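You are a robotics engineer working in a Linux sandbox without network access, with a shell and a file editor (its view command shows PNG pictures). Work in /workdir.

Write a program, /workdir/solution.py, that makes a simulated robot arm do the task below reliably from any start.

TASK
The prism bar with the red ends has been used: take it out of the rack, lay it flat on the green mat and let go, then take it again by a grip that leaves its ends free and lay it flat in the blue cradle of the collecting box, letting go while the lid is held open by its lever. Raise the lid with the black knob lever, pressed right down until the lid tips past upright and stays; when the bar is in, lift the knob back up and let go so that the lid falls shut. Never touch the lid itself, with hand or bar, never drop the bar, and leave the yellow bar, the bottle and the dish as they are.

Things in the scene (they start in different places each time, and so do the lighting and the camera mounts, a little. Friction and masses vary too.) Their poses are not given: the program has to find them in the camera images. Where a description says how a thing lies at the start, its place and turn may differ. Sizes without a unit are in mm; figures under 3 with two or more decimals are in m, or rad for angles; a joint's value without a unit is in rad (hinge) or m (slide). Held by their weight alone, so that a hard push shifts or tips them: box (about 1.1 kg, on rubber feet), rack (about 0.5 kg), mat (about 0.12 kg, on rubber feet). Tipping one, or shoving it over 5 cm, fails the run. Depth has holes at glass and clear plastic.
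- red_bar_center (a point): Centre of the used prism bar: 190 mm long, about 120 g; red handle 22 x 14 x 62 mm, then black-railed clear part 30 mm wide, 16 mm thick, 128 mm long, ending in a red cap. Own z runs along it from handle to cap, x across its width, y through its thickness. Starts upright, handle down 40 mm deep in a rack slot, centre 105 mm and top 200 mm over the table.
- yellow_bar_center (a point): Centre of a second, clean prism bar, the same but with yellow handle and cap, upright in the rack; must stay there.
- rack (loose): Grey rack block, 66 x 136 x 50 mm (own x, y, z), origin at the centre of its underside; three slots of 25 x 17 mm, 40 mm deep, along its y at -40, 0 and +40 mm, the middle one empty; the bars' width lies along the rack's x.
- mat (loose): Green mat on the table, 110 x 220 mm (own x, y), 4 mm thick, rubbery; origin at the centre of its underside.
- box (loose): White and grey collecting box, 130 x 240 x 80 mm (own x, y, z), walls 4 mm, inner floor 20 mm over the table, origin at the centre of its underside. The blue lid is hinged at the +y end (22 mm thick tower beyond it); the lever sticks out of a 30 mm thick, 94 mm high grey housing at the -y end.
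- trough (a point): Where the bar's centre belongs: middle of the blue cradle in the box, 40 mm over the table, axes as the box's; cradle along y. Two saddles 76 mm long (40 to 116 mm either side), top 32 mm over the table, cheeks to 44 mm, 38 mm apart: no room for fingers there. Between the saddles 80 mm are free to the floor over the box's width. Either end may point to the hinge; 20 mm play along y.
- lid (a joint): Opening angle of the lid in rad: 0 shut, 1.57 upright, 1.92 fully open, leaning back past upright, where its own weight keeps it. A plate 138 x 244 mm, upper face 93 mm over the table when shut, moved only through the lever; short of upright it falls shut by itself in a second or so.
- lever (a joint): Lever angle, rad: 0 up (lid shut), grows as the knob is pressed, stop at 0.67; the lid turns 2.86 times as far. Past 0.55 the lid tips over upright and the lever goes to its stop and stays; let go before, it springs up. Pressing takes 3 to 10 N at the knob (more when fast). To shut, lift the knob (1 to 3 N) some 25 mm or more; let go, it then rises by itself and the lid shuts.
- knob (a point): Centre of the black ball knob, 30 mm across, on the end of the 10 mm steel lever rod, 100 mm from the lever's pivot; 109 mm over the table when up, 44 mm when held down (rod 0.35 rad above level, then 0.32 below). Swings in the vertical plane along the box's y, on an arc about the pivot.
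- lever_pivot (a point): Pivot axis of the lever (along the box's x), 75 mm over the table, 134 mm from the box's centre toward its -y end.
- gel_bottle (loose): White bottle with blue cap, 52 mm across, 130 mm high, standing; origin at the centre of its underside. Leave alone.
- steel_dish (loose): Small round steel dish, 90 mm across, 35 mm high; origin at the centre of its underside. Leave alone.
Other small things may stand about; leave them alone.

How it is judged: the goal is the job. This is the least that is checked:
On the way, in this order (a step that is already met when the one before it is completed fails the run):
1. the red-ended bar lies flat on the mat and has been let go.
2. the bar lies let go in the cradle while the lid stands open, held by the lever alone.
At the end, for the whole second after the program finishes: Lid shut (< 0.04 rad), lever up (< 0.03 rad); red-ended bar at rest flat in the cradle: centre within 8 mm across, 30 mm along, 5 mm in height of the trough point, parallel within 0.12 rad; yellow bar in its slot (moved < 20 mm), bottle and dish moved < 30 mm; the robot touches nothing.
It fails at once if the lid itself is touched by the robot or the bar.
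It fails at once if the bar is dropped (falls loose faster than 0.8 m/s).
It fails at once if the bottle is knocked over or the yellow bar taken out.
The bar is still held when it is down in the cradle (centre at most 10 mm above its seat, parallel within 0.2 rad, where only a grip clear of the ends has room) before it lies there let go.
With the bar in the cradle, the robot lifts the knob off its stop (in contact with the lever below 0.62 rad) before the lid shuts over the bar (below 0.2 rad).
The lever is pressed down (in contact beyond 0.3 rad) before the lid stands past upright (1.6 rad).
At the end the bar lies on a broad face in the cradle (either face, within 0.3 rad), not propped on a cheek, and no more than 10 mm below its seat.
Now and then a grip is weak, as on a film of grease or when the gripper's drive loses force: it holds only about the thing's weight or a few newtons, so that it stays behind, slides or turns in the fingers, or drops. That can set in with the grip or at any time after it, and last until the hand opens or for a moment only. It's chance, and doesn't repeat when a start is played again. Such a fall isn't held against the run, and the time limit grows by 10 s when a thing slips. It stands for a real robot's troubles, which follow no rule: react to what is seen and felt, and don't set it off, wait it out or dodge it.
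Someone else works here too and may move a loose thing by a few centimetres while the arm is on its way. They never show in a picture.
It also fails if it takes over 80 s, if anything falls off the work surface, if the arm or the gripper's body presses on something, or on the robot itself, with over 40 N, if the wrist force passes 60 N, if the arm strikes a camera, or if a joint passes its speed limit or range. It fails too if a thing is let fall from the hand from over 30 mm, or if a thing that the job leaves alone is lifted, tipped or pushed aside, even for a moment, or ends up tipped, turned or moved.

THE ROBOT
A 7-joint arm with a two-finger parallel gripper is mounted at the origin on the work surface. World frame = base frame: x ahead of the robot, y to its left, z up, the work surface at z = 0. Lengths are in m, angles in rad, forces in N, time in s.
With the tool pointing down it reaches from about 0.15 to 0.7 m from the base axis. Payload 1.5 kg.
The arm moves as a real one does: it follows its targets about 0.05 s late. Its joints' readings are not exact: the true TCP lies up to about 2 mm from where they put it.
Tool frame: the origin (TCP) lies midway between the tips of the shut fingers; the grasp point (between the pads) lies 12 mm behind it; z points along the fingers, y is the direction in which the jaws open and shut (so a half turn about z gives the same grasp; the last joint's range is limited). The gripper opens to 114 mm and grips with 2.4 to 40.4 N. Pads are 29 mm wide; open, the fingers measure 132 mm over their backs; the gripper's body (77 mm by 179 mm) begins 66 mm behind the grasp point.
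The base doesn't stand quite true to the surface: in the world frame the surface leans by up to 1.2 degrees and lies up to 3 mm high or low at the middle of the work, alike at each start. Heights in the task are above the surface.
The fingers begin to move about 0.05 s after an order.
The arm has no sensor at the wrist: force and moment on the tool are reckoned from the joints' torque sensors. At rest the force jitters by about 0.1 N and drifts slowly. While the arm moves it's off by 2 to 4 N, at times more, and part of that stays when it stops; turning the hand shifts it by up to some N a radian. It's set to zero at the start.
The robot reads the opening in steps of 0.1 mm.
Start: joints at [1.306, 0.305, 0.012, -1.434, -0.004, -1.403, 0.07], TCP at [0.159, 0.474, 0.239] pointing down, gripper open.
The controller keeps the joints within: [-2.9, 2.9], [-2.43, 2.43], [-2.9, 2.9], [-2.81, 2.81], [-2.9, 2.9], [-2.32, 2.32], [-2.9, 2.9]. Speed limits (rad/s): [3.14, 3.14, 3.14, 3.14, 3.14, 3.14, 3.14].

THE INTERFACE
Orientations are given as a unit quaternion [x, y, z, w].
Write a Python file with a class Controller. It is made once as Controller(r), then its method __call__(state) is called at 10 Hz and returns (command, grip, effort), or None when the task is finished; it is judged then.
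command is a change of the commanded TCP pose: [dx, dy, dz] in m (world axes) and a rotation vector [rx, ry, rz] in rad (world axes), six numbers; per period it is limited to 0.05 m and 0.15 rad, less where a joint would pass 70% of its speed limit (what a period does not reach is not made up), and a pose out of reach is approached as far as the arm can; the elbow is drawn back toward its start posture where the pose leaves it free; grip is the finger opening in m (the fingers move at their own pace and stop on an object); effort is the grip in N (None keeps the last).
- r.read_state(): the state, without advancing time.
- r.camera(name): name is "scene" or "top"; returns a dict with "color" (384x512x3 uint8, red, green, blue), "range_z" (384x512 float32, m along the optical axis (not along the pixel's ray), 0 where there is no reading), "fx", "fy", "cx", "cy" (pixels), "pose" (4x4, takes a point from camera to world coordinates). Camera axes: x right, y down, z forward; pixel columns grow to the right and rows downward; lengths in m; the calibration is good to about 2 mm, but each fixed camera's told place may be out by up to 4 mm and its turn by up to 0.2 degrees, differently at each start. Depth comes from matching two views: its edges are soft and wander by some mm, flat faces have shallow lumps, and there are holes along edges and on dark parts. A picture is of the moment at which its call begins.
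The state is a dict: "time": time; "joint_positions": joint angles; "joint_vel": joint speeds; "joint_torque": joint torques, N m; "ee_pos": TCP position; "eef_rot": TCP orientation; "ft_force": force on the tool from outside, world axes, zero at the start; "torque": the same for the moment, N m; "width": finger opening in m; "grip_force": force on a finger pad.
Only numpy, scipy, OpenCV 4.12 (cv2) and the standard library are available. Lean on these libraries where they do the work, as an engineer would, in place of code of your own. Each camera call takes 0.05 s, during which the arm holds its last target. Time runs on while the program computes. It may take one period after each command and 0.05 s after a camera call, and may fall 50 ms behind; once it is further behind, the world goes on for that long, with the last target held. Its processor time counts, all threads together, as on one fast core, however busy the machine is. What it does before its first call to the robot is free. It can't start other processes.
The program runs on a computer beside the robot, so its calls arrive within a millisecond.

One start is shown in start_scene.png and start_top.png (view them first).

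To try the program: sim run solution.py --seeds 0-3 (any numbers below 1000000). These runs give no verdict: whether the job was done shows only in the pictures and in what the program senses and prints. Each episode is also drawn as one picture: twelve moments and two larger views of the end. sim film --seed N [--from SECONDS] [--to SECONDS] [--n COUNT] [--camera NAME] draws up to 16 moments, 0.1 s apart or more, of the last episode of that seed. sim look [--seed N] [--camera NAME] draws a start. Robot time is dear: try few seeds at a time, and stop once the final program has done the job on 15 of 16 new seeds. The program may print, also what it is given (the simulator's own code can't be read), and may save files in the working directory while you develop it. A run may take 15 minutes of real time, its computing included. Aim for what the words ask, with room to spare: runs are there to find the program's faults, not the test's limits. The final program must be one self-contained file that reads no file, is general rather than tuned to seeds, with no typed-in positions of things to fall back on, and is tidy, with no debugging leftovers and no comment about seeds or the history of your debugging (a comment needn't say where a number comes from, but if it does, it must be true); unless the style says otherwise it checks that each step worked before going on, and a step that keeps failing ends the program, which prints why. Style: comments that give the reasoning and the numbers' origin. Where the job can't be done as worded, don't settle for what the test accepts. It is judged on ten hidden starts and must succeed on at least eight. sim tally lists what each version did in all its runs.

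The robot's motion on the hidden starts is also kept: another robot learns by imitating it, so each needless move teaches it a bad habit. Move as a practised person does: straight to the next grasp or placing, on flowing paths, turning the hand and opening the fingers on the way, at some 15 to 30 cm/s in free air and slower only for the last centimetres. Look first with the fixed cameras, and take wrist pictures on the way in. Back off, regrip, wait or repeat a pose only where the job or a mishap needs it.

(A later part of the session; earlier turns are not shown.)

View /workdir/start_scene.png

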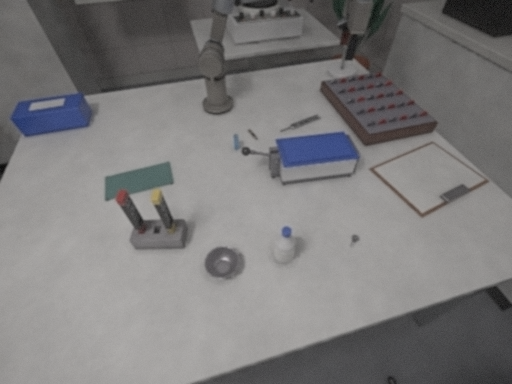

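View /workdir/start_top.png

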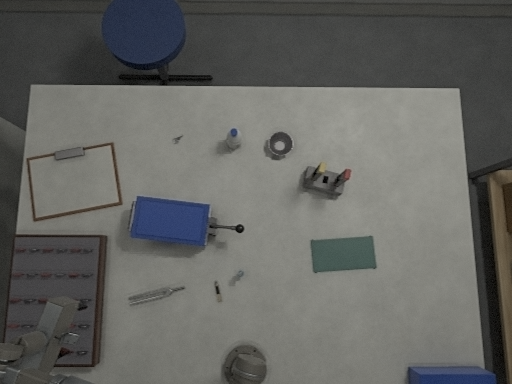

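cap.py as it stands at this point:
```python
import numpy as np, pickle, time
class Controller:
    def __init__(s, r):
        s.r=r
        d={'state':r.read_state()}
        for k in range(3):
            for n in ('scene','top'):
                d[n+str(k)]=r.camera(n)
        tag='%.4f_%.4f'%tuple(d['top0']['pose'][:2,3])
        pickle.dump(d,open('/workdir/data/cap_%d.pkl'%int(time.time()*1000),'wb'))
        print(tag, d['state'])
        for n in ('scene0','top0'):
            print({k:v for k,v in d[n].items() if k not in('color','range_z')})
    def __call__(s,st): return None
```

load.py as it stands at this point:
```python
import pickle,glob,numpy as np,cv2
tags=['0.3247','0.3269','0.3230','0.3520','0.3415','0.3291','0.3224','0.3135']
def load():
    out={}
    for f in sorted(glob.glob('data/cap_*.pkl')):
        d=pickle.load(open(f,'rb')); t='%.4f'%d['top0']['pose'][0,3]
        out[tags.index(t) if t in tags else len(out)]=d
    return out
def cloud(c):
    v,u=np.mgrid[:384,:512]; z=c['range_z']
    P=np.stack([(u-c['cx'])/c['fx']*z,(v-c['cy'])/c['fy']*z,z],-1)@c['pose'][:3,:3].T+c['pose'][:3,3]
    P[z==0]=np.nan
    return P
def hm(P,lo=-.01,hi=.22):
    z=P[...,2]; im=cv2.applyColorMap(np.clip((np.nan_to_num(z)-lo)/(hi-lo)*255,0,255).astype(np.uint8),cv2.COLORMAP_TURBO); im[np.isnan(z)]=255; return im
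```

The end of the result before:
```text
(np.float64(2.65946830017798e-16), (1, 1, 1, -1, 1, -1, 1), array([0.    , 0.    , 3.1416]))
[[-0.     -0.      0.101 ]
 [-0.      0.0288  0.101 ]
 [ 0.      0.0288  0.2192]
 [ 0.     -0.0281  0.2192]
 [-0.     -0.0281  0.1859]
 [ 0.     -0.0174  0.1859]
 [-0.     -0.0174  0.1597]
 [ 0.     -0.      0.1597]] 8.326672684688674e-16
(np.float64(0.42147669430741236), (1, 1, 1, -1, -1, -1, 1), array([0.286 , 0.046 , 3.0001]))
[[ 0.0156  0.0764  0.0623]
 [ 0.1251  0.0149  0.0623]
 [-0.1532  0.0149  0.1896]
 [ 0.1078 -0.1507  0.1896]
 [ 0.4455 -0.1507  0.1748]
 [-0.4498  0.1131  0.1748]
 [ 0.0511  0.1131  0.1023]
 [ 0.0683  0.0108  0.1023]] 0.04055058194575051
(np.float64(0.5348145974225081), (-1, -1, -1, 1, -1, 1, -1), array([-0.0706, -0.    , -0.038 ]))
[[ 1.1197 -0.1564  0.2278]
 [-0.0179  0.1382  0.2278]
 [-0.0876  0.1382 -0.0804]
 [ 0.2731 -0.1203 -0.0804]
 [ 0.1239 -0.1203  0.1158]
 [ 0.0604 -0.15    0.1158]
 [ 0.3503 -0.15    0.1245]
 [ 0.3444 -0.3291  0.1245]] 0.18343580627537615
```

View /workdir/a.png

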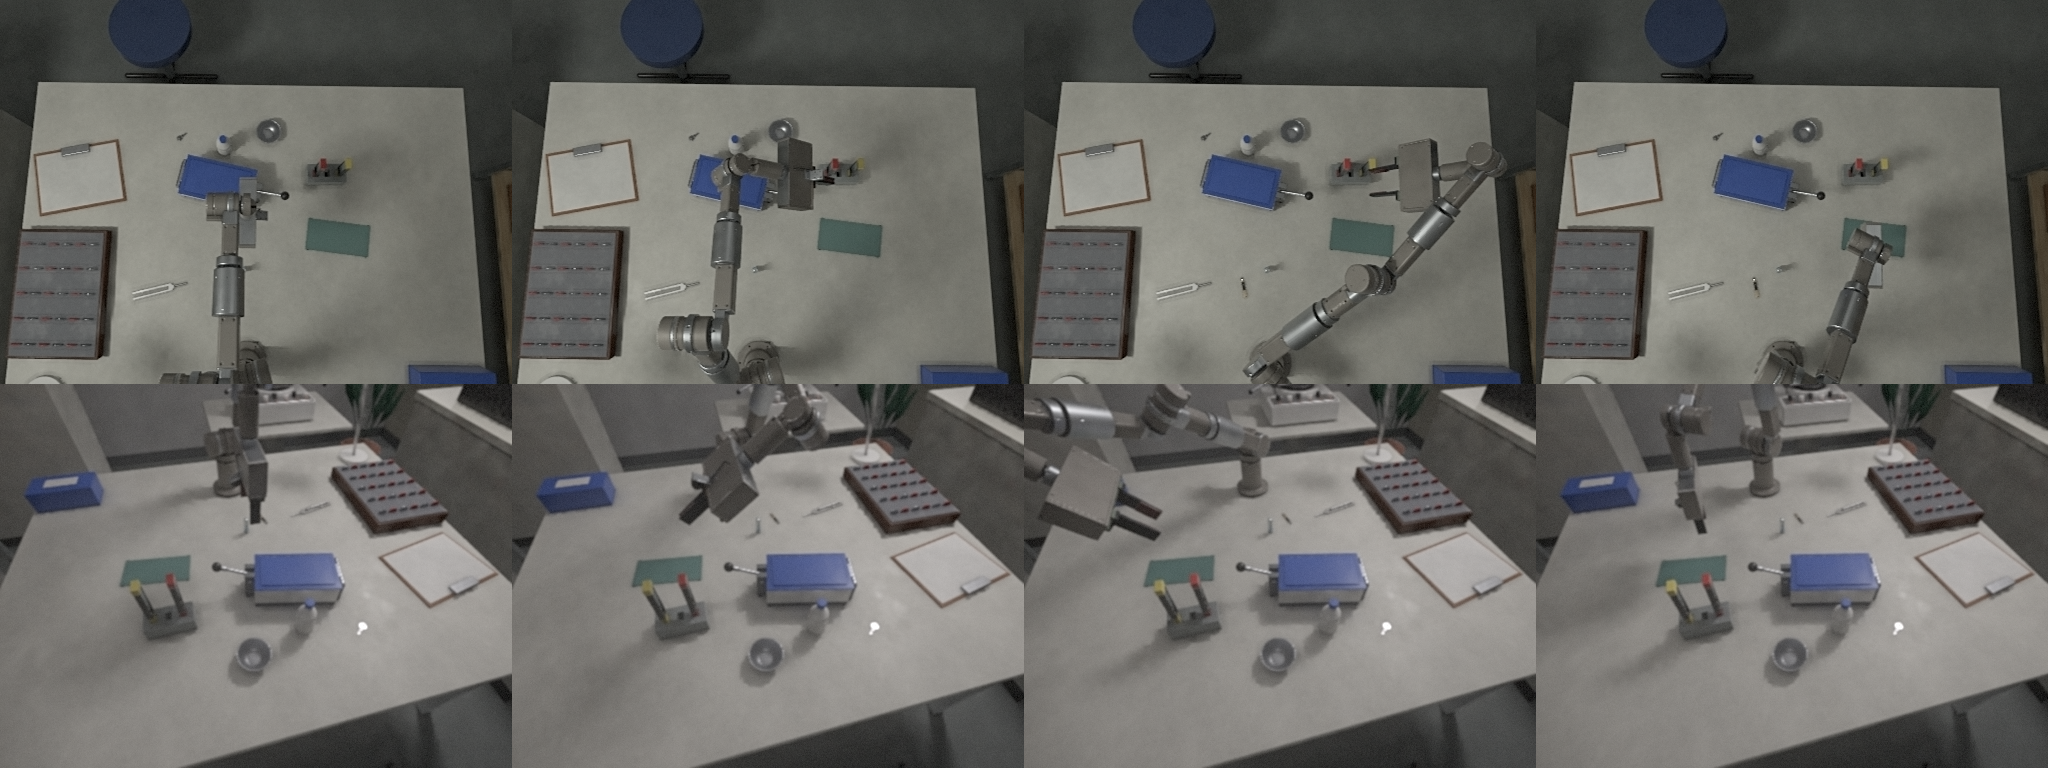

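```bash
cd /workdir; sed -i '/print/d;/for n in (.scene0/d' cap.py; sim run cap.py --seeds 8-23 | tail -1; cat > p0.py <<'E'
from load import *
np.set_printoptions(precision=3,suppress=True,linewidth=200)
D=load(); ims=[]
for i in sorted(D):
    c=D[i]['top0']; P=cloud(c); h=P[...,2]-(0.018*(P[...,0]-.45)+.0097*P[...,1]-.002)
    I=c['color'].astype(float); I/=np.median(I[abs(h)<.01],0); r,g,b=I.transpose(2,0,1); s=I.sum(2)/3+.05
    ws=(P[...,0]>.2)&(abs(P[...,1])<.5)&(P[...,0]<.8)
    def big(m):
        n,l,st,_=cv2.connectedComponentsWithStats(m.astype(np.uint8)); return P[l==1+st[1:,4].argmax()][:,:2]
    def rect(p):
        w,v=np.linalg.eigh(np.cov(p.T)); return np.r_[p.mean(0),np.arctan(v[1,0]/v[0,0])]
    red=big(ws&(h>.17)&((r-g)/s>.3)&(P[...,1]<.2)).mean(0); yel=big(ws&(h>.17)&((g-b)/s>.25)).mean(0)
    d=red-yel
    print(i,'red',red,'side',int(np.sign(d[1])),'%.2f'%np.arctan(-d[0]/d[1]),'mat',rect(big(ws&(abs(h)<.02)&((g-r)/s>.1))),'lid',rect(big(ws&(abs(h-.093)<.02)&((b-r)/s>.25))))
    ims.append(c['color'][90:300,110:400,::-1])
cv2.imwrite('a.png',np.vstack([np.hstack(ims[k:k+4]) for k in range(8,24,4)]))
E
python3 p0.py
```

View /workdir/a.png

```text
16 run
0 red [ 0.632 -0.234] side 1 0.03 mat [ 0.416 -0.315 -0.115] lid [ 0.592  0.102 -0.212]
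1 red [ 0.624 -0.196] side -1 -0.25 mat [ 0.455 -0.3    0.06 ] lid [0.599 0.278 0.2  ]
2 red [ 0.662 -0.224] side 1 -0.18 mat [ 0.487 -0.196 -0.032] lid [ 0.555  0.195 -0.182]
3 red [ 0.628 -0.271] side 1 -0.01 mat [ 0.499 -0.219 -0.125] lid [0.525 0.204 0.03 ]
4 red [ 0.559 -0.201] side -1 -0.02 mat [ 0.443 -0.238  0.048] lid [ 0.525  0.273 -0.191]
5 red [ 0.527 -0.267] side 1 -0.04 mat [ 0.409 -0.345  0.014] lid [ 0.574  0.251 -0.087]
6 red [ 0.613 -0.2  ] side 1 0.30 mat [ 0.395 -0.159  0.037] lid [ 0.516  0.244 -0.051]
7 red [ 0.487 -0.192] side -1 -0.10 mat [ 0.366 -0.295 -0.073] lid [ 0.493  0.258 -0.131]
8 red [ 0.568 -0.291] side 1 -0.35 mat [ 0.401 -0.233 -0.051] lid [0.475 0.075 0.125]
9 red [ 0.54  -0.258] side 1 -0.17 mat [ 0.367 -0.298  0.095] lid [0.615 0.144 0.113]
10 red [ 0.544 -0.401] side -1 -0.31 mat [ 0.403 -0.327 -0.059] lid [ 0.508  0.135 -0.165]
11 red [ 0.576 -0.353] side -1 -0.13 mat [ 0.34  -0.327  0.114] lid [ 0.534  0.254 -0.212]
12 red [ 0.607 -0.369] side -1 -0.15 mat [ 0.396 -0.352 -0.053] lid [ 0.631  0.174 -0.107]
13 red [ 0.502 -0.243] side -1 -0.52 mat [ 0.397 -0.381 -0.015] lid [ 0.659  0.102 -0.157]
14 red [ 0.556 -0.209] side -1 0.35 mat [ 0.389 -0.315 -0.002] lid [0.623 0.2   0.139]
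15 red [ 0.57  -0.395] side -1 -0.39 mat [ 0.369 -0.383 -0.034] lid [ 0.57   0.158 -0.205]
16 red [ 0.641 -0.261] side -1 0.11 mat [ 0.401 -0.275 -0.079] lid [ 0.619  0.154 -0.068]
17 red [ 0.557 -0.215] side -1 0.55 mat [ 0.401 -0.326  0.141] lid [ 0.601  0.185 -0.071]
18 red [ 0.605 -0.258] side -1 0.31 mat [ 0.374 -0.38  -0.091] lid [ 0.473  0.096 -0.193]
19 red [ 0.619 -0.235] side -1 0.01 mat [ 0.471 -0.259 -0.099] lid [ 0.48   0.267 -0.189]
20 red [ 0.639 -0.206] side 1 0.54 mat [ 0.438 -0.354 -0.01 ] lid [0.476 0.215 0.023]
21 red [ 0.58  -0.359] side -1 -0.29 mat [ 0.365 -0.239 -0.026] lid [0.568 0.18  0.071]
22 red [ 0.655 -0.21 ] side 1 -0.40 mat [ 0.328 -0.312 -0.015] lid [ 0.511  0.205 -0.192]
23 red [ 0.6   -0.334] side -1 -0.50 mat [ 0.46  -0.211 -0.115] lid [ 0.621  0.076 -0.177]
```

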